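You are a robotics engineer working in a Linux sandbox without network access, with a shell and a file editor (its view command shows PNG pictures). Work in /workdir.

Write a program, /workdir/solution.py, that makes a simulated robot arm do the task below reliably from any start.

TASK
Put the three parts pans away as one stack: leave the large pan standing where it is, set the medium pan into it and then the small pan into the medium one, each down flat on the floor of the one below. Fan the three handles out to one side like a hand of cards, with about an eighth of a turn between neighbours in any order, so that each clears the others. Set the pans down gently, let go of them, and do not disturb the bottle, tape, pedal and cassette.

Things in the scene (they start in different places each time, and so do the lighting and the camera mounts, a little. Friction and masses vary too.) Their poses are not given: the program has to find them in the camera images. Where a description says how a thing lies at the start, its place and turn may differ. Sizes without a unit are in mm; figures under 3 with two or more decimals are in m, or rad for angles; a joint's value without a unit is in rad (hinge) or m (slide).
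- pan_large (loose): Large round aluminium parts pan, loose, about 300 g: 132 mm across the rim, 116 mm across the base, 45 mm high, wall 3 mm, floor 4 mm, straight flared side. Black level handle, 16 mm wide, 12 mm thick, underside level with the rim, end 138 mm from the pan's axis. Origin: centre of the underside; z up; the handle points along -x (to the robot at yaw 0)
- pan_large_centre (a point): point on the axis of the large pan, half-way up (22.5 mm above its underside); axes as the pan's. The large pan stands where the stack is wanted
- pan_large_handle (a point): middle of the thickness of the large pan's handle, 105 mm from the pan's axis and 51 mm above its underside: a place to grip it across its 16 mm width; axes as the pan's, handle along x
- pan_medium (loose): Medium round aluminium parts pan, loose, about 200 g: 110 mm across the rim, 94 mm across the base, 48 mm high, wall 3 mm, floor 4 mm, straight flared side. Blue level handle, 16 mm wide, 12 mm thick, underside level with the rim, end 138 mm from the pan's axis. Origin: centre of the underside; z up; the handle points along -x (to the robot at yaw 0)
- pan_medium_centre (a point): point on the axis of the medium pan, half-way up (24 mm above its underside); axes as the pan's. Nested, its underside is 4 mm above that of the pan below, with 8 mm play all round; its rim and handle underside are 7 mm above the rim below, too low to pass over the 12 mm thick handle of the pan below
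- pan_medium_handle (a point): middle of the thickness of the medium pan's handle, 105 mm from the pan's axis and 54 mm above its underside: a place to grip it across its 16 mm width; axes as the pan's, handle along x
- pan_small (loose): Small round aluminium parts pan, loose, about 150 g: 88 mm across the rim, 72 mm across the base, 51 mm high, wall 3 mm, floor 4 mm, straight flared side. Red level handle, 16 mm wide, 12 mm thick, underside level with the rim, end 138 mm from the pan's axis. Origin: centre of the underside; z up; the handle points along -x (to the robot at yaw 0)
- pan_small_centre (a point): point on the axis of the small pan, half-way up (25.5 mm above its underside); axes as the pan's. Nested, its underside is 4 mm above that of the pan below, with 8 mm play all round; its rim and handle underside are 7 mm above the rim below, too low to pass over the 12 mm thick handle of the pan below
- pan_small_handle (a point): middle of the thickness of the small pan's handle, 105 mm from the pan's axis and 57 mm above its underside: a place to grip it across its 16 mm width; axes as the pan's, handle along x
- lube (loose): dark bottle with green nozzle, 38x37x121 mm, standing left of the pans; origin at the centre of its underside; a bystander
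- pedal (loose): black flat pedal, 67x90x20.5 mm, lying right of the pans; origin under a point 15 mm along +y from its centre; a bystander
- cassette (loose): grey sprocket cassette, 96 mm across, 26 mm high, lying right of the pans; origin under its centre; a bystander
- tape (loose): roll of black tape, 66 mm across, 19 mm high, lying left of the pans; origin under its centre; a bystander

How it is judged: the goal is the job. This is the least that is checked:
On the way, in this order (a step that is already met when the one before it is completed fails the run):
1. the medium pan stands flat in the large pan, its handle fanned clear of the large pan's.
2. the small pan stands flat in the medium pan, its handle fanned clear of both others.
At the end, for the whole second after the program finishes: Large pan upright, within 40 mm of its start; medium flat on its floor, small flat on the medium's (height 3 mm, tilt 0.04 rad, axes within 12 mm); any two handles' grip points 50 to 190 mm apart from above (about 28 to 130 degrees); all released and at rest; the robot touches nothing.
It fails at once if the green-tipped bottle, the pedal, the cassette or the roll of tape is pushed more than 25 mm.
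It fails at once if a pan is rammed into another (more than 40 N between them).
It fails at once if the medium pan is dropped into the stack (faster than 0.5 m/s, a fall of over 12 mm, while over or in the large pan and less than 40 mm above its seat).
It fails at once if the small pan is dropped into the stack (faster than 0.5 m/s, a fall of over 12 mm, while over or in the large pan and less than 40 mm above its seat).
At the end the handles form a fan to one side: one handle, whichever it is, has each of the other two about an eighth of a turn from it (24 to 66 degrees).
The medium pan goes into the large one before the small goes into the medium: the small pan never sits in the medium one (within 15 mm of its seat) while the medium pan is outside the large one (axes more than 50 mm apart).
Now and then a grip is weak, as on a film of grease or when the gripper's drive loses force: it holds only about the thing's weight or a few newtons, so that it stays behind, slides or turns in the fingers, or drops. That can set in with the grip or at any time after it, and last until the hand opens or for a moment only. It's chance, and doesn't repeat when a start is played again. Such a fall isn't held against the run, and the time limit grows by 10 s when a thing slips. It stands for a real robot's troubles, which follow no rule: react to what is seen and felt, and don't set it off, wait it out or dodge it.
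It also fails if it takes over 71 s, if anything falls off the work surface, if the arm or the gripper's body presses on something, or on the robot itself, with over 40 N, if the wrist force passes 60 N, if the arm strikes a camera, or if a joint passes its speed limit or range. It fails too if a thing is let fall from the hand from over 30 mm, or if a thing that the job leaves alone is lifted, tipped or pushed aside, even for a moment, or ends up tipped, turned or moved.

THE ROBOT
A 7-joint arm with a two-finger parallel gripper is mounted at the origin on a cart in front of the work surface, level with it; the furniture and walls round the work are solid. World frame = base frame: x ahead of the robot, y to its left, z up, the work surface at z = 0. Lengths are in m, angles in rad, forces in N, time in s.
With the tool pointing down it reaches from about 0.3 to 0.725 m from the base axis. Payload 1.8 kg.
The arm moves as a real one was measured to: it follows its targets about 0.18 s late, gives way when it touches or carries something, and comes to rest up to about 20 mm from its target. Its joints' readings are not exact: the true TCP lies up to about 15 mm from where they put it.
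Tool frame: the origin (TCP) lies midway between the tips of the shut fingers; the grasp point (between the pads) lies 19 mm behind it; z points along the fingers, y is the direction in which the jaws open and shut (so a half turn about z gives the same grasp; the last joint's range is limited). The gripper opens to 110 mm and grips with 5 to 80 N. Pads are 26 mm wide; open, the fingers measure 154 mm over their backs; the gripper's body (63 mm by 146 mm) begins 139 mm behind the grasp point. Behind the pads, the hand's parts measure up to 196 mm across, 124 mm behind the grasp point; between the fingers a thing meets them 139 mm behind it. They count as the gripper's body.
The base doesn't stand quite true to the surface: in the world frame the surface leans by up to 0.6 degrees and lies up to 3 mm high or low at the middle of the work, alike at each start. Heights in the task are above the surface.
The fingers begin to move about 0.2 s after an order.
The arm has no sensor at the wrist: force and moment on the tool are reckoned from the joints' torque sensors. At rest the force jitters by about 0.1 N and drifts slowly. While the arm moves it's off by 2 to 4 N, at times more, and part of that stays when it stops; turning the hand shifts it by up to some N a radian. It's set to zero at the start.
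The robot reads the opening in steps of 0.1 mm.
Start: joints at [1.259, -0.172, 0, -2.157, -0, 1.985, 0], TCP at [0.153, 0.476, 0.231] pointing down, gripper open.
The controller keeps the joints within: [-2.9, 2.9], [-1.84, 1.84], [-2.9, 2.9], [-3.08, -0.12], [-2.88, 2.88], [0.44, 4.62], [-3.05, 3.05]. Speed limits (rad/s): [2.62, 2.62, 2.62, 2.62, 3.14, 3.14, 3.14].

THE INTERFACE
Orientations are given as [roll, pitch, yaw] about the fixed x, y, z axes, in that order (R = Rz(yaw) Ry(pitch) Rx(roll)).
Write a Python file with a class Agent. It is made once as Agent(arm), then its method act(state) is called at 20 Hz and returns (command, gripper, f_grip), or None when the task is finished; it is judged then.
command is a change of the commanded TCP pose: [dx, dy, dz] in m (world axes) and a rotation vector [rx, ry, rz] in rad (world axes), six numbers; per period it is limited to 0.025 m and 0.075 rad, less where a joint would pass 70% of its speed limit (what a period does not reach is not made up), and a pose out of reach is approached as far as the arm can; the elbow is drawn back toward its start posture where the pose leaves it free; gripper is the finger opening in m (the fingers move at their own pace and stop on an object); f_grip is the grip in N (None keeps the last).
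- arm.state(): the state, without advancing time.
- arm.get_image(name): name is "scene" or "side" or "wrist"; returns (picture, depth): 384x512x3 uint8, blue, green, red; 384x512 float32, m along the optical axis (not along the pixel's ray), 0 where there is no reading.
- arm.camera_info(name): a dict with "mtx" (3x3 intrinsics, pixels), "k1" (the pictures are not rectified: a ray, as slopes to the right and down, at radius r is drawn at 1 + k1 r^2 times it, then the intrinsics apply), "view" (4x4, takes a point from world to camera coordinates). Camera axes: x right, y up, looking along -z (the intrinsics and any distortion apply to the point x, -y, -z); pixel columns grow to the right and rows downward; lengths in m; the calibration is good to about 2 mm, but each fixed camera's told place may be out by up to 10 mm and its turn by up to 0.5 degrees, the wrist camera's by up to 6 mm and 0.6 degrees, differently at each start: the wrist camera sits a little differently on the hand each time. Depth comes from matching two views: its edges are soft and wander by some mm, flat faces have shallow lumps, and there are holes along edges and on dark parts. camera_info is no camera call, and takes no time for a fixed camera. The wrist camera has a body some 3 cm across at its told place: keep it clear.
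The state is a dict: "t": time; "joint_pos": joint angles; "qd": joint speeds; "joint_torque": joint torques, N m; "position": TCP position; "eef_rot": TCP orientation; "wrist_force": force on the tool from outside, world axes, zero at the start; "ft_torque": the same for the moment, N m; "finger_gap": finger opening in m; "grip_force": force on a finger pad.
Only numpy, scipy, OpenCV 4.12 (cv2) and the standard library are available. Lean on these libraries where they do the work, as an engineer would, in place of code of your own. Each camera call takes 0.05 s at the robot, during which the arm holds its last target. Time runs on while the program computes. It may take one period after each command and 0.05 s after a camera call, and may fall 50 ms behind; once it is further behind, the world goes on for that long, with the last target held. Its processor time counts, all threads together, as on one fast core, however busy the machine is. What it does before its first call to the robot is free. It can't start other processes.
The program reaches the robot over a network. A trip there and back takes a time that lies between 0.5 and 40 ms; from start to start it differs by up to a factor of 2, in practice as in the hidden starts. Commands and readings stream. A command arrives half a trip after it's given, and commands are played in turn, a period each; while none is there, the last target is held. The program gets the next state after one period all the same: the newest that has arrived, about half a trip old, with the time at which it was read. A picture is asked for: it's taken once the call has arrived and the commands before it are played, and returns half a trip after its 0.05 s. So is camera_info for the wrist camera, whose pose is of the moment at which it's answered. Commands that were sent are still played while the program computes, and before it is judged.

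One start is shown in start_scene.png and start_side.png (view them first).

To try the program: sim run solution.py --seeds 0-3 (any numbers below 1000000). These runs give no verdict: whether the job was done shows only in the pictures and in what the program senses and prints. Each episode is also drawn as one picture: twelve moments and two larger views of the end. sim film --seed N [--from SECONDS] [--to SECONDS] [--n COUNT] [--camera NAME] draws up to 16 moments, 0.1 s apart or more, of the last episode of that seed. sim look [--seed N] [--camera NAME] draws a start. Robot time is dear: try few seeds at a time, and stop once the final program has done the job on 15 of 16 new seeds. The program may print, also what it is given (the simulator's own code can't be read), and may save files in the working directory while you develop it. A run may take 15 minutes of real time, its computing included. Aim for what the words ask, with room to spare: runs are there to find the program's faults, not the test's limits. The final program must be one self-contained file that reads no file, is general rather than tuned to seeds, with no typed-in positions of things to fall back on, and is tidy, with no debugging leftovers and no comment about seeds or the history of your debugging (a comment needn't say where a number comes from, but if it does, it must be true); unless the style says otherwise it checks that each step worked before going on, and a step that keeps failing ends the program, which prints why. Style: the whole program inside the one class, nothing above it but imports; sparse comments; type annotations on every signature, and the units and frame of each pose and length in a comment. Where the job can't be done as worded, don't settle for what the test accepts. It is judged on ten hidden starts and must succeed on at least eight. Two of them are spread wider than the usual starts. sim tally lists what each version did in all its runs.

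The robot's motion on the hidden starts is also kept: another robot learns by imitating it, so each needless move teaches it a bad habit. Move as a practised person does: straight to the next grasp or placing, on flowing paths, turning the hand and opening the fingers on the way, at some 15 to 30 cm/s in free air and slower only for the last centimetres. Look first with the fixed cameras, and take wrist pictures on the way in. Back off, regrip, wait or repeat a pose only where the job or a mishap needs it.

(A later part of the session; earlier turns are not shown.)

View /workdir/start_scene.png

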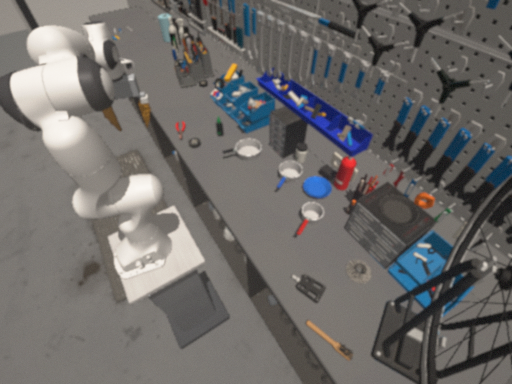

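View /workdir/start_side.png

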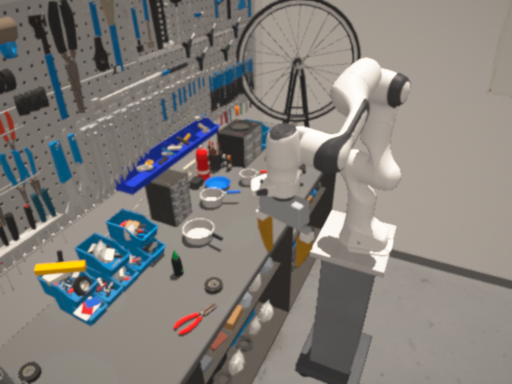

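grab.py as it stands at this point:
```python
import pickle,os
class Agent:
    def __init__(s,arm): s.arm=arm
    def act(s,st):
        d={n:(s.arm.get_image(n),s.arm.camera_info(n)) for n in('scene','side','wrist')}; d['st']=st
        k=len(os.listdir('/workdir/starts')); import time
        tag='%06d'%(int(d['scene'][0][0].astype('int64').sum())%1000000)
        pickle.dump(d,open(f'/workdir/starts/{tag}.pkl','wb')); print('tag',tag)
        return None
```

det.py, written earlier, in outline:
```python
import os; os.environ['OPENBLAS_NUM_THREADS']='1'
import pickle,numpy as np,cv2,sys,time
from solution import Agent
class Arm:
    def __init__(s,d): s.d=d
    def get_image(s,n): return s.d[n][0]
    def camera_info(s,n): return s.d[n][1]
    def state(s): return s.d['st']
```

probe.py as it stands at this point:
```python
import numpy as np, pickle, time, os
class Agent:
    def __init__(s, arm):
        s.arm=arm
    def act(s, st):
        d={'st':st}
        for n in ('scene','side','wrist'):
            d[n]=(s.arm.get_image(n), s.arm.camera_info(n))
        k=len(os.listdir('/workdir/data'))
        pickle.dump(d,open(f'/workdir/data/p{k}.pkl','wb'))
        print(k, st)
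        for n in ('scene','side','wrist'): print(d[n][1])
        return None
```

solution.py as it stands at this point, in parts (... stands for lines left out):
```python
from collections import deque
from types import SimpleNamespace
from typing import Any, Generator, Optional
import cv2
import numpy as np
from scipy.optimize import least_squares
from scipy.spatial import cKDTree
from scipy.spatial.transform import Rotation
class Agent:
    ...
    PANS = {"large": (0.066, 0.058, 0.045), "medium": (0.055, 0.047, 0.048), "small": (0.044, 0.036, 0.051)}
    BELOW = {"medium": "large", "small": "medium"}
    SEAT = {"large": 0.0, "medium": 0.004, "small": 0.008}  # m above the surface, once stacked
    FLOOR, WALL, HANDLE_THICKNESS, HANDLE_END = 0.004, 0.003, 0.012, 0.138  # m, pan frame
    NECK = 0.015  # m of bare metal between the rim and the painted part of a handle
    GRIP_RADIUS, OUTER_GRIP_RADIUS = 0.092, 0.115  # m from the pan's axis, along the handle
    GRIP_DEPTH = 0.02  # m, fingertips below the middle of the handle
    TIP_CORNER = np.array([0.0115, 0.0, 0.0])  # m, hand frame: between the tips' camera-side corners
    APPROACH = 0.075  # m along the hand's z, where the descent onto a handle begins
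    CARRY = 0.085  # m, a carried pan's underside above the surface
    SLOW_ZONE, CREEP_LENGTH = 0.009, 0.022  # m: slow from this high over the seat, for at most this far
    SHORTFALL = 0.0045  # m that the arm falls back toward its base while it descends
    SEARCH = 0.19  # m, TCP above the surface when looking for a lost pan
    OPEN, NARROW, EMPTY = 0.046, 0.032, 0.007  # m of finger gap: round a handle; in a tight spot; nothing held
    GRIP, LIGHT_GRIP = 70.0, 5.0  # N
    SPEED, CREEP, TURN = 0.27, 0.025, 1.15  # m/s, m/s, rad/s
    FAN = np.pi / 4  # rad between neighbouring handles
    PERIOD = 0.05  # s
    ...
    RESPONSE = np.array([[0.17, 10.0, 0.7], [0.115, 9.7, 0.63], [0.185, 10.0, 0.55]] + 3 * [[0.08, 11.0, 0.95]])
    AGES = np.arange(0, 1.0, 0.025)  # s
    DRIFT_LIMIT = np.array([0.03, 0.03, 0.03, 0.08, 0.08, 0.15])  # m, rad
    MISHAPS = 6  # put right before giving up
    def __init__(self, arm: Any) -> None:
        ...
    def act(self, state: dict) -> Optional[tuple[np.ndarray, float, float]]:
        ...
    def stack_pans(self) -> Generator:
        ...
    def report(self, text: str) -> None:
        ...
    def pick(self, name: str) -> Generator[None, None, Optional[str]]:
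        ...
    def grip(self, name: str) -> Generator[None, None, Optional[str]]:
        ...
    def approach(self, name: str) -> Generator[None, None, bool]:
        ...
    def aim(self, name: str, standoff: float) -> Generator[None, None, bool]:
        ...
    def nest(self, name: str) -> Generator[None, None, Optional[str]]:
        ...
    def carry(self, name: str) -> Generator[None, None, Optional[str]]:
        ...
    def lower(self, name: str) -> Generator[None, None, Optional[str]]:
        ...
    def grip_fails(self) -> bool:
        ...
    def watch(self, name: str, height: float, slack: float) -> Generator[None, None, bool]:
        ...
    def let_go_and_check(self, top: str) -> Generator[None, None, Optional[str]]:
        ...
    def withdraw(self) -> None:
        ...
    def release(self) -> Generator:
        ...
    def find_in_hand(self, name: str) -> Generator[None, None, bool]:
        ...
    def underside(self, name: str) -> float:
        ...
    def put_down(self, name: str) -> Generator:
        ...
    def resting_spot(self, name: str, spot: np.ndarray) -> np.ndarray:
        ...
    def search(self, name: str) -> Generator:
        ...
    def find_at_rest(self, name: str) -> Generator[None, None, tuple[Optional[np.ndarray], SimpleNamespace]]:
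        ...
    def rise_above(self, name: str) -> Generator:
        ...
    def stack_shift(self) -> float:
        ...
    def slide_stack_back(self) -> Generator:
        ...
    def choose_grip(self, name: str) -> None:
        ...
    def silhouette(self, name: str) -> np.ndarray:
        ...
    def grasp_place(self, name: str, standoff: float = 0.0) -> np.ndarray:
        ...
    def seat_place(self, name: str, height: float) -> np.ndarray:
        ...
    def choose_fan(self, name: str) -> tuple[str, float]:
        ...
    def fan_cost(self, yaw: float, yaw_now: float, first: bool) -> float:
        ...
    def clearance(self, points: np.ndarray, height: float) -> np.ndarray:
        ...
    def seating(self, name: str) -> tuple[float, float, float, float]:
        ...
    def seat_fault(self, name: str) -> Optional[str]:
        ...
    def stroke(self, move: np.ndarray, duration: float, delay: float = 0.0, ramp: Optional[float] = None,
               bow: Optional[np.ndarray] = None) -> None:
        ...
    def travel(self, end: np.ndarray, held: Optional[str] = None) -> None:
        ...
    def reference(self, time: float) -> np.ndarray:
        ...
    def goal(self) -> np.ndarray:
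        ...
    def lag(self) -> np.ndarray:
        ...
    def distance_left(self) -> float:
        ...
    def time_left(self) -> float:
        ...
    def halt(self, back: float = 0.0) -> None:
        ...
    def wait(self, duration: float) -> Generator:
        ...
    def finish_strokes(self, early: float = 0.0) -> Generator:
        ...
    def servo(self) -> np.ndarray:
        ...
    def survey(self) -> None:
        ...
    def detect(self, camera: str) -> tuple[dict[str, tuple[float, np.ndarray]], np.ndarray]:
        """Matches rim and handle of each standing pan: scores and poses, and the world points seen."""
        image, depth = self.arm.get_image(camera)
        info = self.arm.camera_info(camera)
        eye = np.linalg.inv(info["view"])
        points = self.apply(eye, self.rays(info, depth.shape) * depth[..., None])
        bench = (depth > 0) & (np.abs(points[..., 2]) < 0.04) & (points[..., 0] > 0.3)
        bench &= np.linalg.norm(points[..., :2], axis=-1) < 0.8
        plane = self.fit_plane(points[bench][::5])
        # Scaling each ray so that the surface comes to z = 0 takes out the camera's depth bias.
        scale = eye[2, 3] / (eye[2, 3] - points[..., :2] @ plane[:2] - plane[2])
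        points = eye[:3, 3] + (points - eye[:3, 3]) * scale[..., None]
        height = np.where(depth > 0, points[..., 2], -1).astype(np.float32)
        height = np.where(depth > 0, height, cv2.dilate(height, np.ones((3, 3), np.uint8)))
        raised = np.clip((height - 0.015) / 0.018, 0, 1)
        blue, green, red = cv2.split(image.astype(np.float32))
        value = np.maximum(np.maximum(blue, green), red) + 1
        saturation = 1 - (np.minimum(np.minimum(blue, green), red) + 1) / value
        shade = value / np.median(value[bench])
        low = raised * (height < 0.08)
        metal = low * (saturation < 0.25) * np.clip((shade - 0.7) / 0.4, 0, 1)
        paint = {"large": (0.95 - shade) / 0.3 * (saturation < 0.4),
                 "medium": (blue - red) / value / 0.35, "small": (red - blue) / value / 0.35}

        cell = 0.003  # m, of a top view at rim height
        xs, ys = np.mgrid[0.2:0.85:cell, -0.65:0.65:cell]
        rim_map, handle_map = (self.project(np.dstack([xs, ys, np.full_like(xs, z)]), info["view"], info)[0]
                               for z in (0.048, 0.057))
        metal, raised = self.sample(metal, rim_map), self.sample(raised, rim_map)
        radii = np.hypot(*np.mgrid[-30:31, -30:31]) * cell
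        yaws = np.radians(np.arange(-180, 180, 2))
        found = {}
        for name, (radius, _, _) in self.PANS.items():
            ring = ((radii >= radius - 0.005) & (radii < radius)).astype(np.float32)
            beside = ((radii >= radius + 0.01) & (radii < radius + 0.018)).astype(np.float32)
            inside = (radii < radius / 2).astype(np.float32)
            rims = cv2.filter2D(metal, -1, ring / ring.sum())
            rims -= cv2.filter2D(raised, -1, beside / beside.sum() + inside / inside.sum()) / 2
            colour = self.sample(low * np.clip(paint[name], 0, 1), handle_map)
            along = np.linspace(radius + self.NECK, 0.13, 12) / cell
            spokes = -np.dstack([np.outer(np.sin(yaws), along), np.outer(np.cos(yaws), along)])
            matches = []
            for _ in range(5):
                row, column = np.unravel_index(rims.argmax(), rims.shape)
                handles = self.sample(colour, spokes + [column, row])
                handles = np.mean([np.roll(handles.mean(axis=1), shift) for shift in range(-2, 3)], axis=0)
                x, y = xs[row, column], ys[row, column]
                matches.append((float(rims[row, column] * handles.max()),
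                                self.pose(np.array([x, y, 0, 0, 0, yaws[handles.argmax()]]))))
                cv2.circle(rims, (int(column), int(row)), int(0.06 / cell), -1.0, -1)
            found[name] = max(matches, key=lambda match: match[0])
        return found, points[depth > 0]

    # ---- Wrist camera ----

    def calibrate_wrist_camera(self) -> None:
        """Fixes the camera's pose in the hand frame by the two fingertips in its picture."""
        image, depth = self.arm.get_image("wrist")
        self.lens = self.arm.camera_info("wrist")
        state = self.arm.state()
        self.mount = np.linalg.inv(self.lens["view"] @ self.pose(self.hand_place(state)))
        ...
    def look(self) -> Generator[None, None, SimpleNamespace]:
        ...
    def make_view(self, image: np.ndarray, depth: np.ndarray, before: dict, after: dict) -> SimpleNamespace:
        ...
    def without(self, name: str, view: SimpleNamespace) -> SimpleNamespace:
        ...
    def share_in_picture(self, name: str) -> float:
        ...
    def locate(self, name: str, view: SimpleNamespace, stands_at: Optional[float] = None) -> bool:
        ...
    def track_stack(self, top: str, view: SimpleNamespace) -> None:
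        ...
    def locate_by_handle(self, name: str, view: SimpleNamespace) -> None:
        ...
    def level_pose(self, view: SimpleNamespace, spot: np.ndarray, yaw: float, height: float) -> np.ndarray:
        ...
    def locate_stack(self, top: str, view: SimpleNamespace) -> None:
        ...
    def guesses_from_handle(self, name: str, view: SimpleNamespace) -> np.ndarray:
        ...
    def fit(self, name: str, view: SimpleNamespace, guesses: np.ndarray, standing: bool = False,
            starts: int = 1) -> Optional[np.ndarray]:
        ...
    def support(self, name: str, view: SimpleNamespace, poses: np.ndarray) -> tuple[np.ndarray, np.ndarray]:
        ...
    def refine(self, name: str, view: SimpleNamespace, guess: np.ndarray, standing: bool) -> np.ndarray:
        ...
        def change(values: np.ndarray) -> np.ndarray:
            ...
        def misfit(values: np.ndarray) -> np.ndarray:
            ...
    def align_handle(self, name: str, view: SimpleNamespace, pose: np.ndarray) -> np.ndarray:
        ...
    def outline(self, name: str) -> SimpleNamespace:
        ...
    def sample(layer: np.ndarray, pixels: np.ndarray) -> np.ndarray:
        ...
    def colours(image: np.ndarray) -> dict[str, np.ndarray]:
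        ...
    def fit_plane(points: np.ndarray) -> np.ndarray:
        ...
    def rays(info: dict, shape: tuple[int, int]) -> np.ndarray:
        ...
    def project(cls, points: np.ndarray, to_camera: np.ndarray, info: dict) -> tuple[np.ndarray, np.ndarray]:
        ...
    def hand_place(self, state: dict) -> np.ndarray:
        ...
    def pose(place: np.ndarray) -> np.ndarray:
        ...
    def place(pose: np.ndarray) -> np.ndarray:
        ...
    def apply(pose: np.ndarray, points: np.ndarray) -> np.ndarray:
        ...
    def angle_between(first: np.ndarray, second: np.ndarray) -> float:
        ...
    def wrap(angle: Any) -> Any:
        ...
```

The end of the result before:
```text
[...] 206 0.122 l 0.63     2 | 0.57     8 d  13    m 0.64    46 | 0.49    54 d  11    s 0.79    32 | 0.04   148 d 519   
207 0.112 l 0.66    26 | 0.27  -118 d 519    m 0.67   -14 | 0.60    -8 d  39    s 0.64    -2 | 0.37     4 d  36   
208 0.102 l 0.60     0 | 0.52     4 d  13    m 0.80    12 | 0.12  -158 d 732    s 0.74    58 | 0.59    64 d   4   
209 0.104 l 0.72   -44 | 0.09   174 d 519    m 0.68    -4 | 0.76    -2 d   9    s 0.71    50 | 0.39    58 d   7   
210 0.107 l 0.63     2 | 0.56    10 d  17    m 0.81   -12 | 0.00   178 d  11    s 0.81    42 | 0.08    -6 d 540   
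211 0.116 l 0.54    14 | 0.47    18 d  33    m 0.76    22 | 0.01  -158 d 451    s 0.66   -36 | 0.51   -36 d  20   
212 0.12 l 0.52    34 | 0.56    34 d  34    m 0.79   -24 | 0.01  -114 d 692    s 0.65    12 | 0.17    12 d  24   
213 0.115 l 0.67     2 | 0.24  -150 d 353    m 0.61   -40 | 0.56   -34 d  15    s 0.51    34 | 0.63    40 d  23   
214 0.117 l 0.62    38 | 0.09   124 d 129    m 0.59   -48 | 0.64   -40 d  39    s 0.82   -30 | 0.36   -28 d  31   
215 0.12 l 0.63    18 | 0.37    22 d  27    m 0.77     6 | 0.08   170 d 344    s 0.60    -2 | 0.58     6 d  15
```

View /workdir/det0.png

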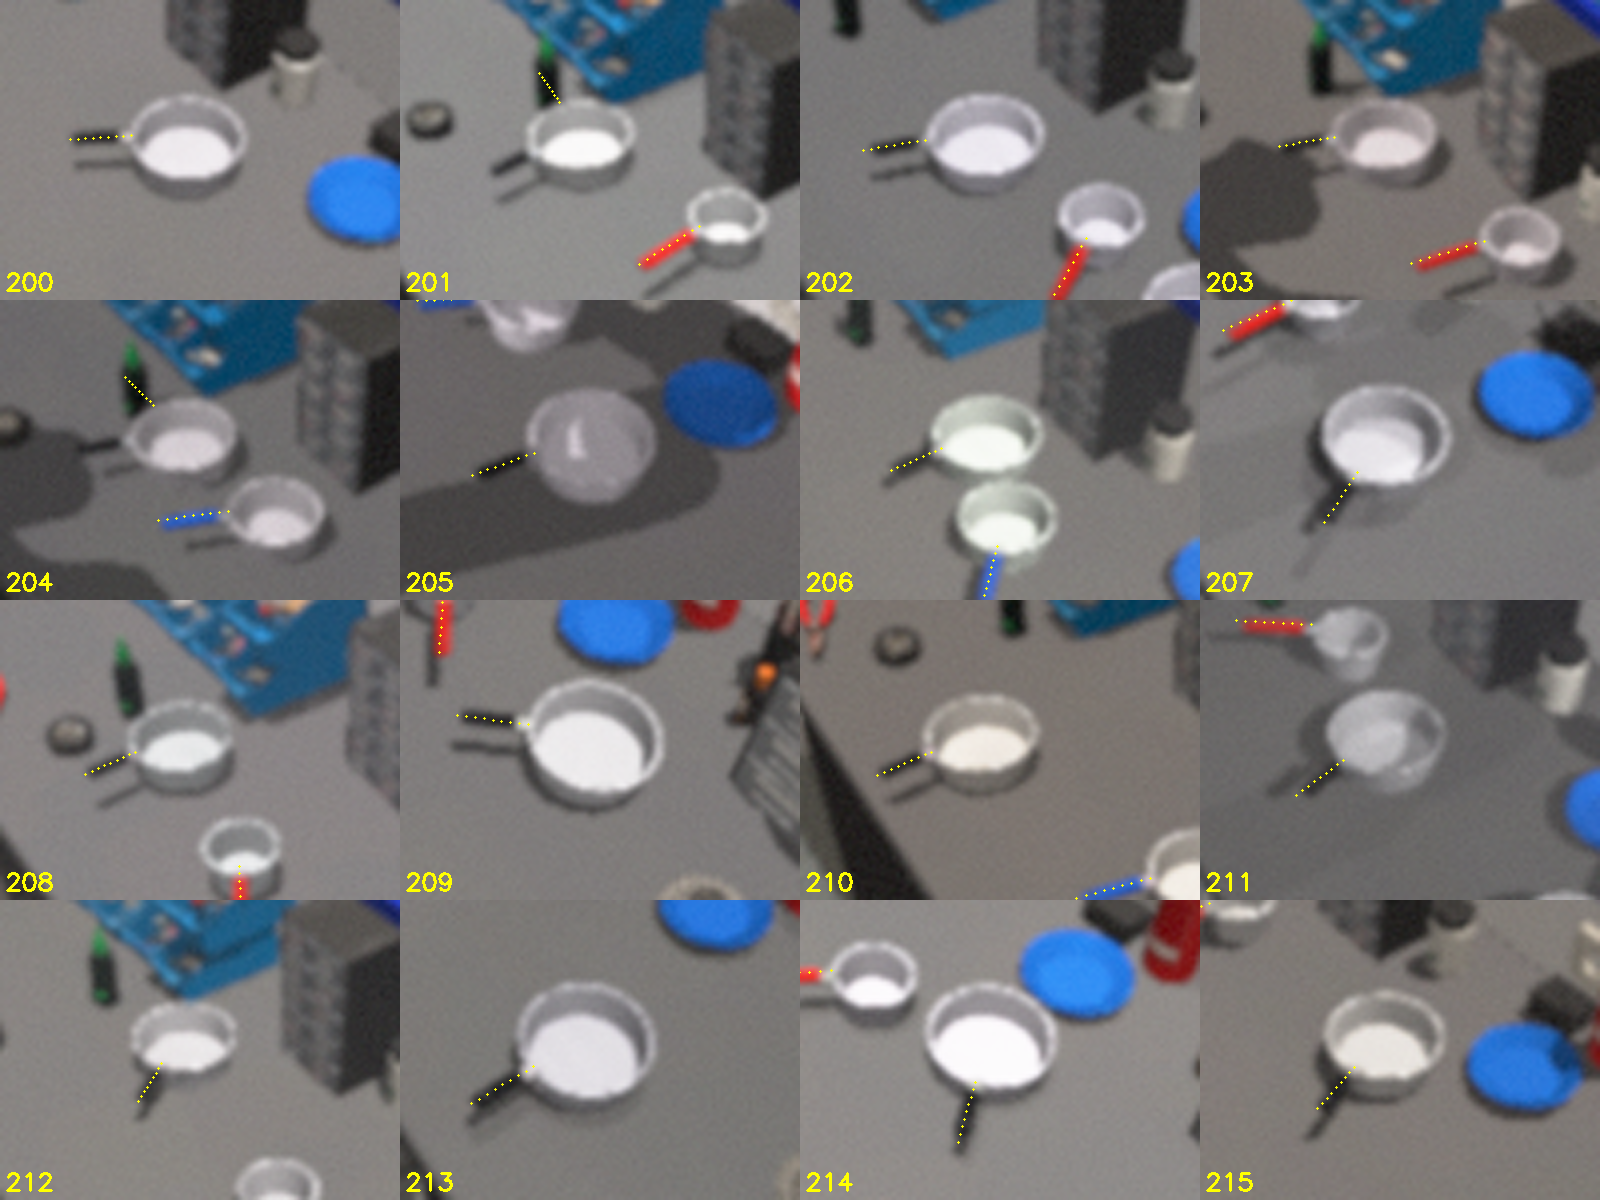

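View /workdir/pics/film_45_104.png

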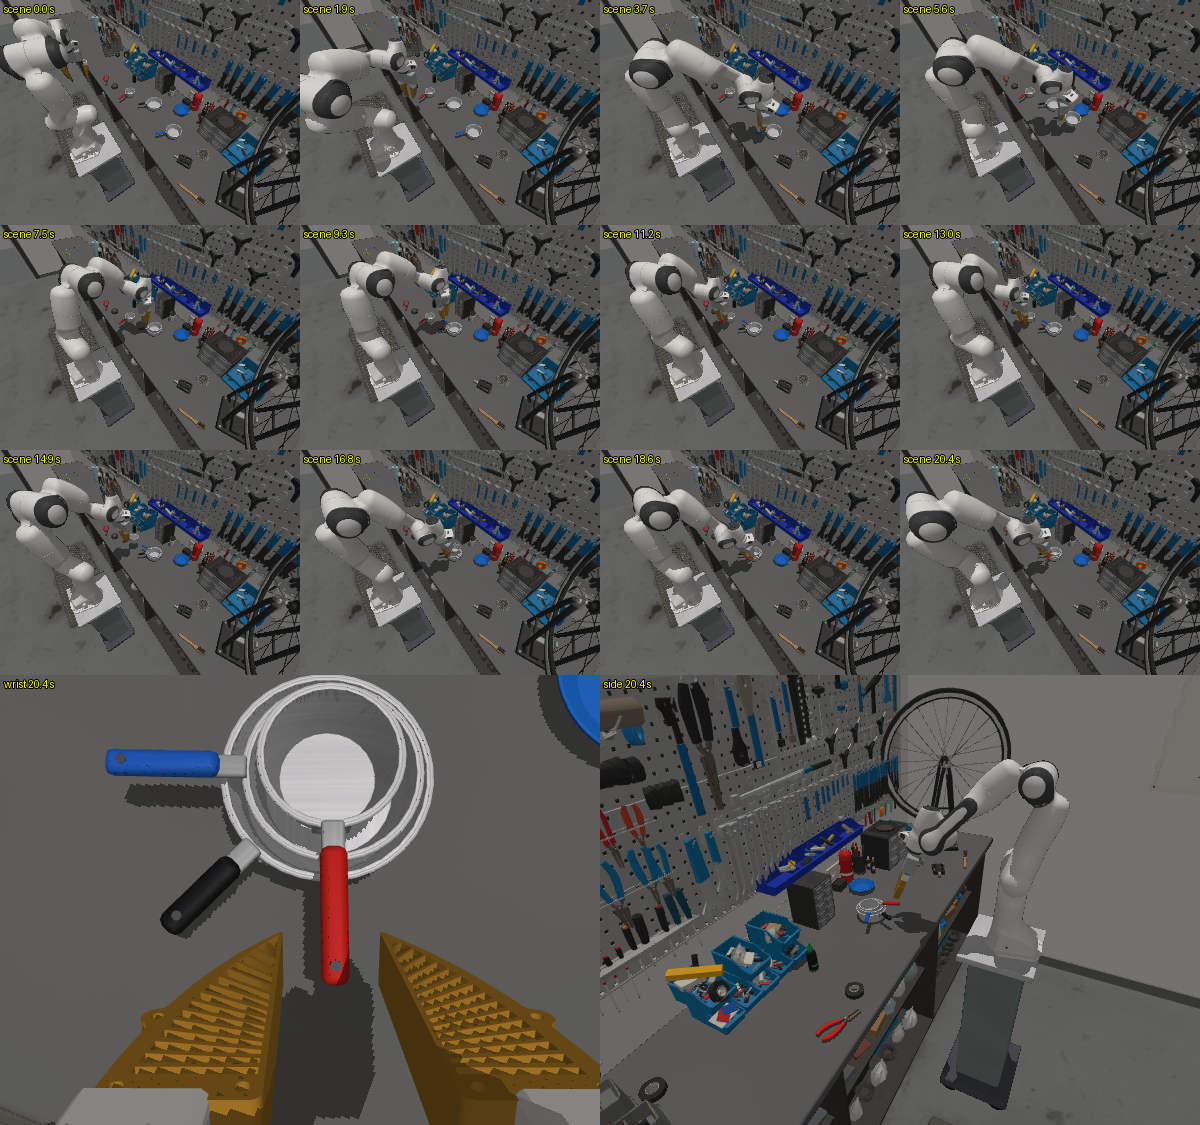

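```bash
cd /workdir && sim run grab.py --seeds 300-323 2>&1 | grep -E "^seed .*:|tag" | paste - - | awk '{print $2,$NF}' | tr -d : >> tags.txt; wc -l tags.txt; cat ed.py
cat > maps.py <<'E'
from det import *
import inspect,solution
ims=[]
for seed,t in tags:
    if seed not in('201','204','208','212','200','203','207','213'): continue
    a,d=load(f'starts/{t}.pkl'); keep=[]
    o=a.sample
    def samp(l,p): 
        r=o(l,p); 
        if r.shape[0]>200: keep.append((l,p,r))
        return r
    a.sample=samp
    f,pts=a.detect('scene'); x,y=f['large'][1][:2,3]
    r,c=int((x-.2)/.003),int((y+.65)/.003)
    l,p,col=keep[2]
    (im,dep),info=d['scene']; eye=np.linalg.inv(info['view'])
    P=a.apply(eye,a.rays(info,dep.shape)*dep[...,None]); b=(dep>0)&(abs(P[...,2])<.04)&(P[...,0]>.3)&(np.linalg.norm(P[...,:2],axis=-1)<.8)
    pl=a.fit_plane(P[b][::5]); h=np.where(dep>0,P[...,2]-P[...,:2]@pl[:2]-pl[2],-1)
    H=cv2.remap(h.astype(np.float32),p.astype(np.float32),None,cv2.INTER_NEAREST)
    Hc=cv2.applyColorMap((np.clip(H/.12,0,1)*255).astype(np.uint8),cv2.COLORMAP_JET); Hc[H<-.5]=0
    I=cv2.remap(im,p.astype(np.float32),None,cv2.INTER_LINEAR)
    cr=lambda m:cv2.resize(np.pad(m,((70,70),(70,70),(0,0)))[r+5:r+135,c+5:c+135],(260,260),interpolation=cv2.INTER_NEAREST)
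    ims.append(np.hstack([cr(I),cr(Hc),cr(np.dstack([col*255]*3).astype(np.uint8))]))
cv2.imwrite('maps.png',np.vstack([np.hstack(ims[i:i+2]) for i in range(0,8,2)]))
E
python3 maps.py
```

View /workdir/maps.png

```text
40 tags.txt
class Ed:
    def __enter__(s): s.s=open('solution.py').read(); return s
    def __exit__(s,e,*a):
        if e is None: open('solution.py','w').write(s.s)
    def rep(s,a,b):
        assert s.s.count(a)==1,(s.s.count(a),a)
        s.s=s.s.replace(a,b)
    def span(s,a,b,new):
        i=s.s.index(a); j=s.s.index(b,i); s.s=s.s[:i]+new+s.s[j:]
```

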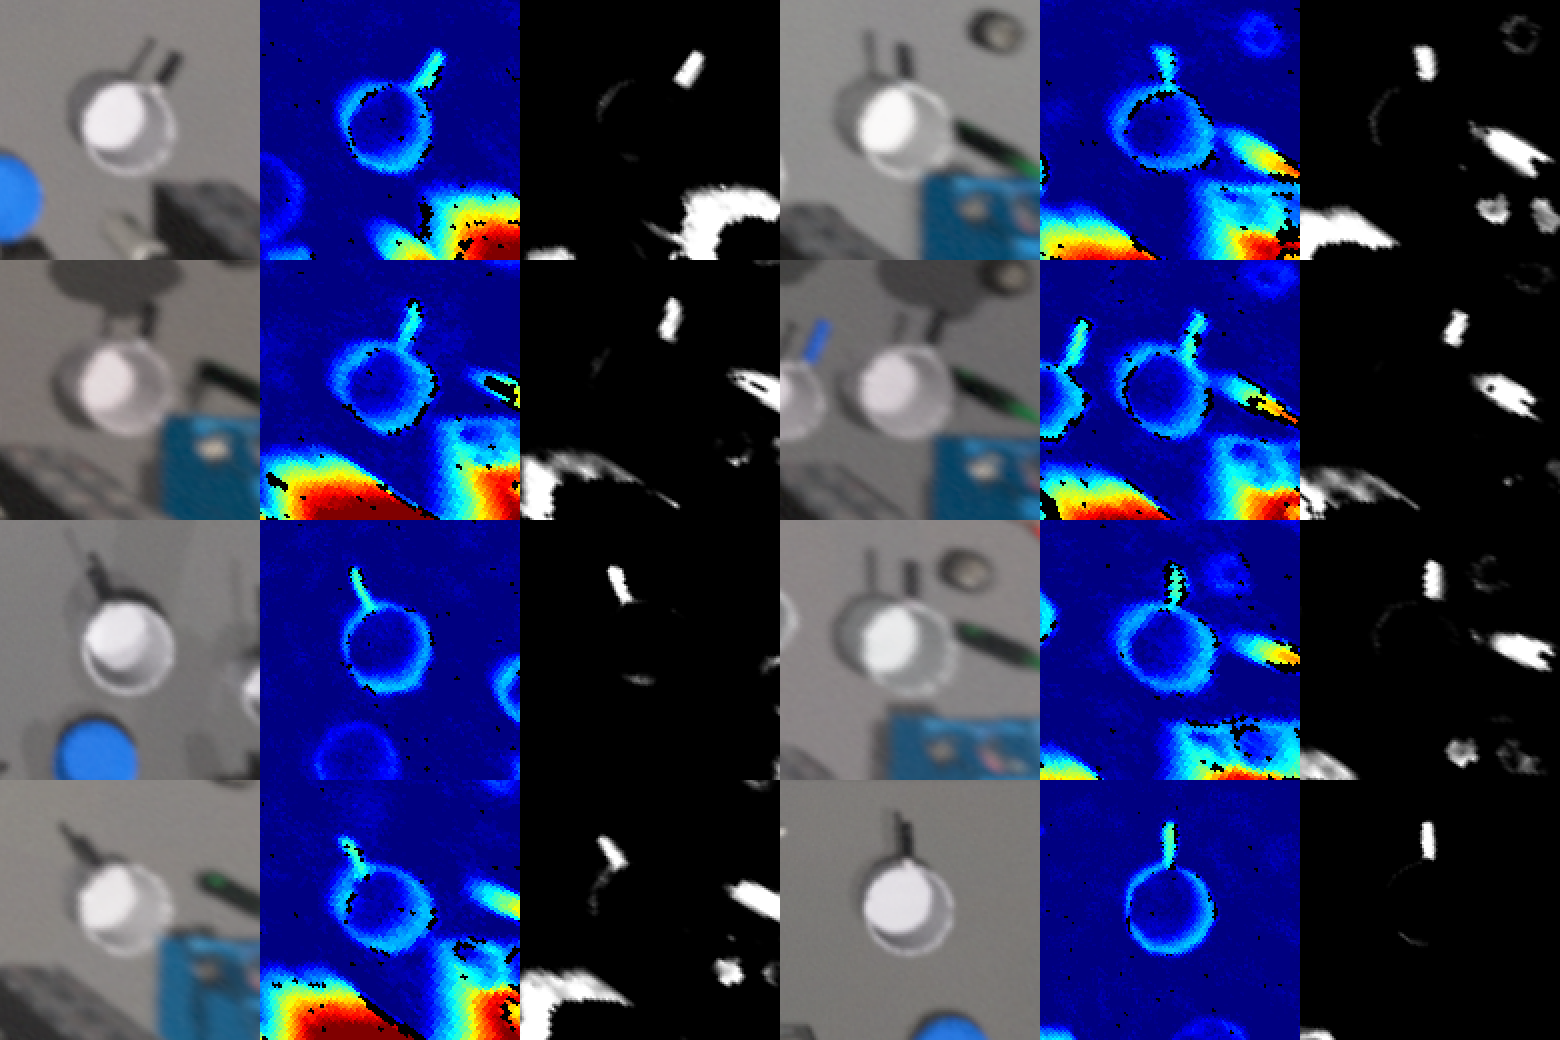

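```bash
cd /workdir && python3 - <<'E'
from ed import Ed
with Ed() as e:
    e.rep('''        low = raised * (height < 0.08)
        metal = low * (saturation < 0.25) * np.clip((shade - 0.7) / 0.4, 0, 1)
        paint = {"large": (0.95 - shade) / 0.3 * (saturation < 0.4),
                 "medium": (blue - red) / value / 0.35, "small": (red - blue) / value / 0.35}
''','''        tall = height > 0.08
        metal = raised * ~tall * (saturation < 0.25) * np.clip((shade - 0.7) / 0.4, 0, 1)
        paint = {"large": (0.95 - shade) / 0.3 * (saturation < 0.4),
                 "medium": (blue - red) / value / 0.35, "small": (red - blue) / value / 0.35}
        paint = {name: raised * np.clip(tint, 0, 1) for name, tint in paint.items()}
''')
    e.span('''            colour = self.sample(low *''','''                cv2.circle(rims''','''            colour = self.sample(paint[name] * ~tall, handle_map)
            lookalike = self.sample(np.maximum(paint[name], tall), handle_map)
            along = np.linspace(radius + self.NECK, 0.13, 12)  # m from the axis
            matches = []
            for _ in range(5):
                row, column = np.unravel_index(rims.argmax(), rims.shape)
                centre = np.array([column, row])
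                # A handle is a narrow bar that ends; what goes on beside or beyond it is something else.
                around = [self.spokes(lookalike, centre, out / cell, aside / cell, yaws)
                          for out, aside in ((along, -0.025), (along, 0.025), (np.linspace(0.155, 0.19, 6), 0.0))]
                handles = self.spokes(colour, centre, along / cell, 0.0, yaws) * (1 - 0.75 * np.max(around, axis=0))
                x, y = xs[row, column], ys[row, column]
                matches.append((float(rims[row, column] * handles.max()),
                                self.pose(np.array([x, y, 0, 0, 0, yaws[handles.argmax()]]))))
''')
    e.rep('''    # ---- Wrist camera ----
''','''    def spokes(self, layer: np.ndarray, centre: np.ndarray, out: np.ndarray, aside: float,
               yaws: np.ndarray) -> np.ndarray:
        """Per yaw, the mean of a top view along a line beside that handle direction; lengths in cells."""
        line = np.outer(np.exp(1j * yaws), 1j * aside - out)
        means = self.sample(layer, np.dstack([line.imag, line.real]) + centre).mean(axis=1)
        return np.mean([np.roll(means, shift) for shift in range(-2, 3)], axis=0)

    # ---- Wrist camera ----
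''')
E
cat > margin.py <<'E'
from det import *
for seed,f in [(s,f'starts/{t}.pkl') for s,t in tags]+[(k,f'data/p{k}.pkl') for k in range(6)]:
    a,d=load(f); rec=[]; o=a.spokes
    def sp(*x): r=o(*x); rec.append(r); return r
    a.spokes=sp; F=a.detect('scene')[0]; out=[]
    for i,n in enumerate(F):
        prof=[rec[20*i+4*k+3]*(1-.75*np.max(rec[20*i+4*k:20*i+4*k+3],0)) for k in range(5)]
        yaw=np.degrees(a.place(F[n][1])[5]); j=int(round((yaw+180)/2))%180
        p=max((p for p in prof if p.argmax()==j),key=lambda p:p.max())
        out.append(f'{n[0]} {F[n][0]:.2f} yaw {yaw:4.0f} best {p.max():.2f} next {np.roll(p,-j)[13:-13].max():.2f}')
    print(seed,' | '.join(out))
E
python3 margin.py; python3 det.py > det.txt; awk '{print $2}' det.txt | sort | tail -1
```

```text
200 l 0.68 yaw  -32 best 0.86 next 0.09 | m 0.75 yaw    2 best 0.85 next 0.00 | s 0.59 yaw  -22 best 0.88 next 0.01
201 l 0.57 yaw    4 best 0.84 next 0.69 | m 0.72 yaw  -16 best 0.91 next 0.00 | s 0.67 yaw    8 best 0.96 next 0.09
202 l 0.64 yaw  -22 best 0.85 next 0.00 | m 0.73 yaw    8 best 0.86 next 0.03 | s 0.69 yaw   30 best 0.89 next 0.00
203 l 0.61 yaw  -16 best 0.84 next 0.06 | m 0.77 yaw  -12 best 0.93 next 0.00 | s 0.76 yaw   -8 best 0.95 next 0.13
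204 l 0.62 yaw  -22 best 0.84 next 0.63 | m 0.76 yaw  -24 best 0.91 next 0.01 | s 0.82 yaw  -22 best 0.93 next 0.00
205 l 0.69 yaw  -10 best 0.82 next 0.00 | m 0.76 yaw  -30 best 0.93 next 0.02 | s 0.63 yaw   -4 best 0.86 next 0.00
206 l 0.62 yaw    2 best 0.83 next 0.20 | m 0.64 yaw   46 best 0.86 next 0.00 | s 0.79 yaw   32 best 0.92 next 0.00
207 l 0.65 yaw   26 best 0.84 next 0.00 | m 0.61 yaw  -16 best 0.88 next 0.15 | s 0.63 yaw   -2 best 0.91 next 0.03
208 l 0.58 yaw    0 best 0.87 next 0.59 | m 0.80 yaw   12 best 0.94 next 0.00 | s 0.73 yaw   58 best 0.94 next 0.00
209 l 0.72 yaw  -44 best 0.89 next 0.00 | m 0.65 yaw   -4 best 0.91 next 0.01 | s 0.71 yaw   50 best 0.92 next 0.01
210 l 0.62 yaw    2 best 0.84 next 0.01 | m 0.81 yaw  -12 best 0.95 next 0.00 | s 0.81 yaw   42 best 0.90 next 0.00
211 l 0.54 yaw   14 best 0.81 next 0.00 | m 0.76 yaw   22 best 0.90 next 0.01 | s 0.63 yaw  -36 best 0.86 next 0.00
212 l 0.50 yaw   34 best 0.77 next 0.09 | m 0.79 yaw  -24 best 0.93 next 0.00 | s 0.64 yaw   12 best 0.89 next 0.01
213 l 0.67 yaw    2 best 0.83 next 0.00 | m 0.61 yaw  -40 best 0.89 next 0.02 | s 0.51 yaw   34 best 0.80 next 0.00
214 l 0.62 yaw   38 best 0.86 next 0.18 | m 0.53 yaw  -48 best 0.85 next 0.01 | s 0.80 yaw  -30 best 0.96 next 0.01
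215 l 0.62 yaw   18 best 0.84 next 0.01 | m 0.77 yaw    6 best 0.92 next 0.00 | s 0.56 yaw   -2 best 0.88 next 0.04
300 l 0.54 yaw  -28 best 0.81 next 0.06 | m 0.74 yaw   -2 best 0.92 next 0.01 | s 0.80 yaw  -40 best 0.92 next 0.02
301 l 0.69 yaw   36 best 0.82 next 0.00 | m 0.73 yaw  -20 best 0.91 next 0.00 | s 0.58 yaw  -14 best 0.93 next 0.10
302 l 0.60 yaw    2 best 0.84 next 0.14 | m 0.66 yaw   42 best 0.84 next 0.00 | s 0.68 yaw   54 best 0.89 next 0.00
303 l 0.68 yaw  -52 best 0.86 next 0.06 | m 0.61 yaw  -10 best 0.88 next 0.08 | s 0.69 yaw  -28 best 0.93 next 0.00
304 l 0.56 yaw   14 best 0.75 next 0.01 | m 0.75 yaw  -46 best 0.88 next 0.00 | s 0.66 yaw  -26 best 0.91 next 0.04
305 l 0.62 yaw    6 best 0.84 next 0.53 | m 0.84 yaw  -12 best 0.92 next 0.01 | s 0.65 yaw   18 best 0.93 next 0.00
306 l 0.60 yaw   16 best 0.76 next 0.24 | m 0.65 yaw  -50 best 0.88 next 0.00 | s 0.79 yaw   24 best 0.93 next 0.00
307 l 0.61 yaw    6 best 0.77 next 0.05 | m 0.52 yaw   32 best 0.93 next 0.00 | s 0.74 yaw   28 best 0.91 next 0.06
308 l 0.66 yaw   32 best 0.78 next 0.13 | m 0.70 yaw   30 best 0.88 next 0.00 | s 0.56 yaw  -14 best 0.92 next 0.02
309 l 0.56 yaw   14 best 0.80 next 0.60 | m 0.79 yaw   -6 best 0.89 next 0.00 | s 0.77 yaw   -2 best 0.94 next 0.01
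310 l 0.61 yaw   42 best 0.78 next 0.09 | m 0.81 yaw   -4 best 0.92 next 0.00 | s 0.71 yaw  -18 best 0.91 next 0.00
311 l 0.67 yaw   -2 best 0.85 next 0.00 | m 0.78 yaw  -36 best 0.89 next 0.00 | s 0.67 yaw   14 best 0.93 next 0.00
312 l 0.52 yaw  -10 best 0.87 next 0.29 | m 0.80 yaw  -12 best 0.92 next 0.01 | s 0.69 yaw    0 best 0.91 next 0.08
313 l 0.64 yaw    2 best 0.77 next 0.04 | m 0.65 yaw   24 best 0.92 next 0.04 | s 0.88 yaw  -28 best 0.97 next 0.00
314 l 0.66 yaw   12 best 0.76 next 0.00 | m 0.76 yaw  -32 best 0.93 next 0.05 | s 0.62 yaw  -20 best 0.94 next 0.01
315 l 0.68 yaw    0 best 0.87 next 0.13 | m 0.80 yaw   38 best 0.90 next 0.02 | s 0.45 yaw   38 best 0.90 next 0.13
316 l 0.55 yaw   -6 best 0.87 next 0.24 | m 0.73 yaw   36 best 0.89 next 0.00 | s 0.64 yaw   42 best 0.91 next 0.02
317 l 0.44 yaw   32 best 0.80 next 0.57 | m 0.74 yaw  -18 best 0.88 next 0.01 | s 0.71 yaw  -40 best 0.94 next 0.03
318 l 0.60 yaw  -36 best 0.88 next 0.07 | m 0.76 yaw  -16 best 0.92 next 0.00 | s 0.48 yaw   10 best 0.94 next 0.02
319 l 0.64 yaw  -34 best 0.87 next 0.24 | m 0.76 yaw   32 best 0.87 next 0.00 | s 0.64 yaw   42 best 0.93 next 0.05
320 l 0.66 yaw   -8 best 0.82 next 0.12 | m 0.72 yaw   28 best 0.95 next 0.00 | s 0.51 yaw   40 best 0.88 next 0.05
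321 l 0.66 yaw    2 best 0.82 next 0.01 | m 0.61 yaw  -32 best 0.86 next 0.00 | s 0.78 yaw   -4 best 0.92 next 0.01
322 l 0.71 yaw  -24 best 0.86 next 0.02 | m 0.76 yaw   16 best 0.90 next 0.01 | s 0.63 yaw   22 best 0.88 next 0.13
323 l 0.58 yaw   10 best 0.77 next 0.03 | m 0.71 yaw   50 best 0.91 next 0.01 | s 0.61 yaw  -48 best 0.85 next 0.04
0 l 0.56 yaw   42 best 0.87 next 0.30 | m 0.76 yaw  -28 best 0.89 next 0.00 | s 0.68 yaw  -10 best 0.95 next 0.04
1 l 0.66 yaw   10 best 0.84 next 0.50 | m 0.81 yaw  -40 best 0.94 next 0.03 | s 0.78 yaw    0 best 0.91 next 0.00
2 l 0.63 yaw  -46 best 0.81 next 0.00 | m 0.64 yaw    8 best 0.84 next 0.21 | s 0.82 yaw  -46 best 0.96 next 0.00
3 l 0.59 yaw  -10 best 0.80 next 0.01 | m 0.56 yaw  -20 best 0.85 next 0.34 | s 0.83 yaw  -40 best 0.95 next 0.01
4 l 0.66 yaw   -8 best 0.79 next 0.00 | m 0.74 yaw  -20 best 0.94 next 0.02 | s 0.62 yaw  -34 best 0.90 next 0.01
5 l 0.70 yaw  -44 best 0.85 next 0.03 | m 0.63 yaw  -40 best 0.88 next 0.04 | s 0.78 yaw  -22 best 0.91 next 0.01
0.128
```

```bash
cd /workdir && cp v_before_handle.py solution.py && python3 - <<'E'
from ed import Ed
with Ed() as e:
    e.rep('''            colour = self.sample(low * np.clip(paint[name], 0, 1), handle_map)
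''','''            colour = self.sample(low * np.clip(paint[name], 0, 1), handle_map)
            # A patch much bigger than a handle is more likely something else of the same colour.
            _, patches, stats, _ = cv2.connectedComponentsWithStats((colour > 0.5).astype(np.uint8))
            areas = np.r_[0, stats[1:, cv2.CC_STAT_AREA]] * cell ** 2 / (self.HANDLE_END - radius)  # m, as a width
            colour *= np.interp(areas, [0.025, 0.035], [1.0, 0.4])[patches]
''')
E
cat > margin.py <<'E'
from det import *
import solution
for seed,f in [(s,f'starts/{t}.pkl') for s,t in tags]+[(k,f'data/p{k}.pkl') for k in range(6)]:
    a,d=load(f); rec=[]; big=[]; o=a.sample
    def sp(l,p):
        r=o(l,p)
        if r.shape==(180,12): rec.append((np.mean([np.roll(r.mean(1),s) for s in range(-2,3)],0),p))
        else: big.append(r.copy())
        return r
    a.sample=sp; F=a.detect('scene')[0]; out=[]
    for i,n in enumerate(F):
        yaw=np.degrees(a.place(F[n][1])[5]); j=int(round((yaw+180)/2))%180
        p,px=max((p for p in rec[5*i:5*i+5] if p[0].argmax()==j),key=lambda p:p[0].max())
        _,L,S,_=cv2.connectedComponentsWithStats((big[2+i]>.5).astype(np.uint8))
        def W(j):
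            l=L[px[j,:,1].round().astype(int),px[j,:,0].round().astype(int)]; l=l[l>0]
            return 0 if not len(l) else S[np.bincount(l).argmax(),4]*9/(138-a.PANS[n][0]*1e3)
        q=np.roll(p,-j)[13:-13]; j2=(q.argmax()+13+j)%180
        out.append(f'{n[0]} {F[n][0]:.2f} yaw {yaw:4.0f} best {p.max():.2f} w{W(j):3.0f} next {q.max():.2f} w{W(j2):4.0f}')
    print(seed,' | '.join(out))
E
python3 margin.py
```

```text
200 l 0.69 yaw  -30 best 0.87 w 17 next 0.18 w 148 | m 0.75 yaw    2 best 0.85 w 15 next 0.00 w   0 | s 0.50 yaw  -22 best 0.75 w 29 next 0.01 w   0
201 l 0.58 yaw    4 best 0.86 w 17 next 0.37 w  44 | m 0.72 yaw  -16 best 0.91 w 16 next 0.00 w   0 | s 0.69 yaw    8 best 0.98 w 24 next 0.12 w   0
202 l 0.64 yaw  -22 best 0.85 w 16 next 0.01 w   0 | m 0.73 yaw    8 best 0.86 w 16 next 0.03 w   0 | s 0.69 yaw   30 best 0.89 w 16 next 0.00 w   0
203 l 0.61 yaw  -16 best 0.85 w 17 next 0.07 w   0 | m 0.77 yaw  -12 best 0.93 w 17 next 0.00 w   0 | s 0.77 yaw   -8 best 0.96 w 20 next 0.14 w   0
204 l 0.63 yaw  -22 best 0.85 w 15 next 0.36 w  39 | m 0.78 yaw  -26 best 0.93 w 20 next 0.03 w   0 | s 0.82 yaw  -22 best 0.93 w 17 next 0.00 w   0
205 l 0.69 yaw  -10 best 0.82 w 14 next 0.00 w   0 | m 0.77 yaw  -30 best 0.93 w 19 next 0.04 w   0 | s 0.66 yaw   -4 best 0.90 w 22 next 0.00 w   0
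206 l 0.63 yaw    2 best 0.85 w 17 next 0.33 w 145 | m 0.64 yaw   46 best 0.86 w 16 next 0.00 w   0 | s 0.79 yaw   32 best 0.92 w 17 next 0.00 w   0
207 l 0.66 yaw   26 best 0.84 w 15 next 0.00 w   0 | m 0.67 yaw  -14 best 0.95 w 23 next 0.28 w   1 | s 0.64 yaw   -2 best 0.92 w 21 next 0.04 w   0
208 l 0.60 yaw    0 best 0.89 w 17 next 0.32 w  40 | m 0.80 yaw   12 best 0.94 w 17 next 0.01 w   0 | s 0.74 yaw   58 best 0.95 w 19 next 0.00 w   0
209 l 0.72 yaw  -44 best 0.89 w 15 next 0.00 w   0 | m 0.68 yaw   -4 best 0.95 w 22 next 0.01 w   0 | s 0.71 yaw   50 best 0.93 w 18 next 0.01 w   0
210 l 0.63 yaw    2 best 0.85 w 16 next 0.01 w   0 | m 0.81 yaw  -12 best 0.96 w 18 next 0.00 w   0 | s 0.81 yaw   42 best 0.90 w 16 next 0.00 w   0
211 l 0.54 yaw   14 best 0.81 w 14 next 0.00 w   0 | m 0.76 yaw   22 best 0.90 w 15 next 0.01 w   0 | s 0.66 yaw  -36 best 0.89 w 21 next 0.02 w   0
212 l 0.52 yaw   34 best 0.80 w 13 next 0.08 w  44 | m 0.79 yaw  -24 best 0.93 w 16 next 0.00 w   0 | s 0.65 yaw   12 best 0.90 w 19 next 0.01 w   0
213 l 0.67 yaw    2 best 0.83 w 13 next 0.00 w   0 | m 0.61 yaw  -40 best 0.89 w 17 next 0.03 w   0 | s 0.51 yaw   34 best 0.81 w 17 next 0.00 w   0
214 l 0.62 yaw   38 best 0.86 w 14 next 0.18 w   4 | m 0.59 yaw  -48 best 0.95 w 25 next 0.01 w   0 | s 0.82 yaw  -30 best 0.98 w 23 next 0.01 w   0
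215 l 0.63 yaw   18 best 0.85 w 18 next 0.01 w   0 | m 0.77 yaw    6 best 0.92 w 16 next 0.00 w   0 | s 0.56 yaw   -2 best 0.87 w 26 next 0.12 w   0
300 l 0.59 yaw  -28 best 0.89 w 20 next 0.08 w   0 | m 0.75 yaw   -2 best 0.94 w 19 next 0.01 w   0 | s 0.80 yaw  -40 best 0.92 w 18 next 0.02 w   0
301 l 0.69 yaw   36 best 0.82 w 13 next 0.00 w   0 | m 0.74 yaw  -20 best 0.92 w 18 next 0.00 w   0 | s 0.61 yaw  -14 best 0.98 w 25 next 0.11 w   0
302 l 0.61 yaw    2 best 0.86 w 17 next 0.15 w   1 | m 0.66 yaw   42 best 0.84 w 14 next 0.00 w   0 | s 0.68 yaw   54 best 0.89 w 16 next 0.00 w   0
303 l 0.68 yaw  -52 best 0.86 w 14 next 0.06 w   0 | m 0.63 yaw  -12 best 0.91 w 19 next 0.09 w   0 | s 0.69 yaw  -28 best 0.94 w 18 next 0.00 w   0
304 l 0.56 yaw   14 best 0.76 w 14 next 0.01 w   0 | m 0.75 yaw  -46 best 0.88 w 15 next 0.00 w   0 | s 0.68 yaw  -28 best 0.93 w 21 next 0.05 w   0
305 l 0.63 yaw    6 best 0.86 w 15 next 0.30 w  40 | m 0.84 yaw  -12 best 0.92 w 17 next 0.01 w   0 | s 0.65 yaw   18 best 0.93 w 20 next 0.00 w   0
306 l 0.60 yaw   16 best 0.77 w 12 next 0.30 w 157 | m 0.67 yaw  -50 best 0.91 w 20 next 0.00 w   0 | s 0.79 yaw   24 best 0.93 w 17 next 0.00 w   0
307 l 0.61 yaw    6 best 0.77 w 12 next 0.06 w   0 | m 0.53 yaw   32 best 0.94 w 19 next 0.00 w   0 | s 0.75 yaw   28 best 0.93 w 18 next 0.07 w   0
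308 l 0.66 yaw   32 best 0.79 w 14 next 0.14 w   3 | m 0.70 yaw   30 best 0.88 w 16 next 0.00 w   0 | s 0.58 yaw  -14 best 0.96 w 25 next 0.02 w   0
309 l 0.57 yaw   14 best 0.81 w 16 next 0.37 w  45 | m 0.79 yaw   -6 best 0.89 w 16 next 0.00 w   0 | s 0.77 yaw   -2 best 0.94 w 19 next 0.01 w   0
310 l 0.61 yaw   42 best 0.78 w 12 next 0.24 w  12 | m 0.81 yaw   -4 best 0.92 w 16 next 0.00 w   0 | s 0.72 yaw  -18 best 0.92 w 22 next 0.00 w   0
311 l 0.67 yaw   -2 best 0.85 w 16 next 0.01 w   0 | m 0.78 yaw  -36 best 0.89 w 15 next 0.00 w   0 | s 0.69 yaw   14 best 0.95 w 22 next 0.00 w   0
312 l 0.53 yaw  -10 best 0.90 w 18 next 0.19 w  36 | m 0.81 yaw  -12 best 0.93 w 18 next 0.01 w   0 | s 0.70 yaw    0 best 0.92 w 19 next 0.09 w   0
313 l 0.64 yaw    2 best 0.77 w 12 next 0.04 w   0 | m 0.65 yaw   24 best 0.93 w 19 next 0.05 w   0 | s 0.88 yaw  -28 best 0.98 w 18 next 0.00 w   0
314 l 0.66 yaw   12 best 0.76 w 12 next 0.00 w   0 | m 0.78 yaw  -32 best 0.96 w 21 next 0.08 w   0 | s 0.65 yaw  -20 best 0.98 w 25 next 0.04 w   0
315 l 0.68 yaw    0 best 0.88 w 15 next 0.17 w 140 | m 0.80 yaw   38 best 0.90 w 16 next 0.02 w   0 | s 0.47 yaw   38 best 0.94 w 23 next 0.17 w   0
316 l 0.55 yaw   -6 best 0.87 w 16 next 0.39 w  91 | m 0.73 yaw   36 best 0.89 w 16 next 0.00 w   0 | s 0.65 yaw   40 best 0.93 w 20 next 0.03 w   0
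317 l 0.45 yaw   32 best 0.82 w 14 next 0.39 w  59 | m 0.74 yaw  -18 best 0.88 w 15 next 0.01 w   0 | s 0.73 yaw  -38 best 0.97 w 22 next 0.03 w   0
318 l 0.61 yaw  -36 best 0.89 w 16 next 0.07 w   1 | m 0.76 yaw  -16 best 0.92 w 16 next 0.02 w   0 | s 0.49 yaw   10 best 0.96 w 23 next 0.03 w   0
319 l 0.64 yaw  -34 best 0.88 w 15 next 0.32 w 146 | m 0.76 yaw   32 best 0.87 w 15 next 0.00 w   0 | s 0.64 yaw   42 best 0.93 w 18 next 0.06 w   0
320 l 0.66 yaw   -8 best 0.82 w 13 next 0.28 w  92 | m 0.72 yaw   28 best 0.95 w 19 next 0.00 w   0 | s 0.54 yaw   40 best 0.92 w 21 next 0.05 w   0
321 l 0.66 yaw    2 best 0.83 w 14 next 0.01 w   0 | m 0.65 yaw  -32 best 0.91 w 20 next 0.00 w   0 | s 0.78 yaw   -4 best 0.92 w 16 next 0.02 w   0
322 l 0.71 yaw  -24 best 0.87 w 15 next 0.02 w   0 | m 0.76 yaw   16 best 0.90 w 17 next 0.01 w   0 | s 0.65 yaw   22 best 0.92 w 21 next 0.22 w   0
323 l 0.60 yaw    8 best 0.79 w 15 next 0.04 w   0 | m 0.71 yaw   50 best 0.91 w 16 next 0.01 w   0 | s 0.64 yaw  -48 best 0.90 w 22 next 0.04 w   0
0 l 0.57 yaw   42 best 0.88 w 16 next 0.29 w  44 | m 0.76 yaw  -28 best 0.89 w 16 next 0.00 w   0 | s 0.69 yaw  -10 best 0.96 w 21 next 0.04 w   0
1 l 0.67 yaw   10 best 0.86 w 16 next 0.27 w  37 | m 0.81 yaw  -40 best 0.94 w 16 next 0.03 w   0 | s 0.78 yaw    0 best 0.92 w 18 next 0.00 w   0
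2 l 0.63 yaw  -46 best 0.81 w 14 next 0.00 w   0 | m 0.67 yaw    8 best 0.89 w 20 next 0.15 w 273 | s 0.83 yaw  -46 best 0.97 w 22 next 0.00 w   0
3 l 0.59 yaw  -10 best 0.80 w 13 next 0.01 w   0 | m 0.63 yaw  -20 best 0.96 w 25 next 0.27 w 267 | s 0.83 yaw  -40 best 0.95 w 18 next 0.05 w   0
4 l 0.66 yaw   -8 best 0.79 w 12 next 0.00 w   0 | m 0.76 yaw  -20 best 0.96 w 19 next 0.04 w   0 | s 0.64 yaw  -34 best 0.93 w 21 next 0.01 w   0
5 l 0.72 yaw  -44 best 0.87 w 16 next 0.05 w 148 | m 0.66 yaw  -40 best 0.91 w 20 next 0.04 w 227 | s 0.78 yaw  -22 best 0.91 w 17 next 0.03 w   0
```

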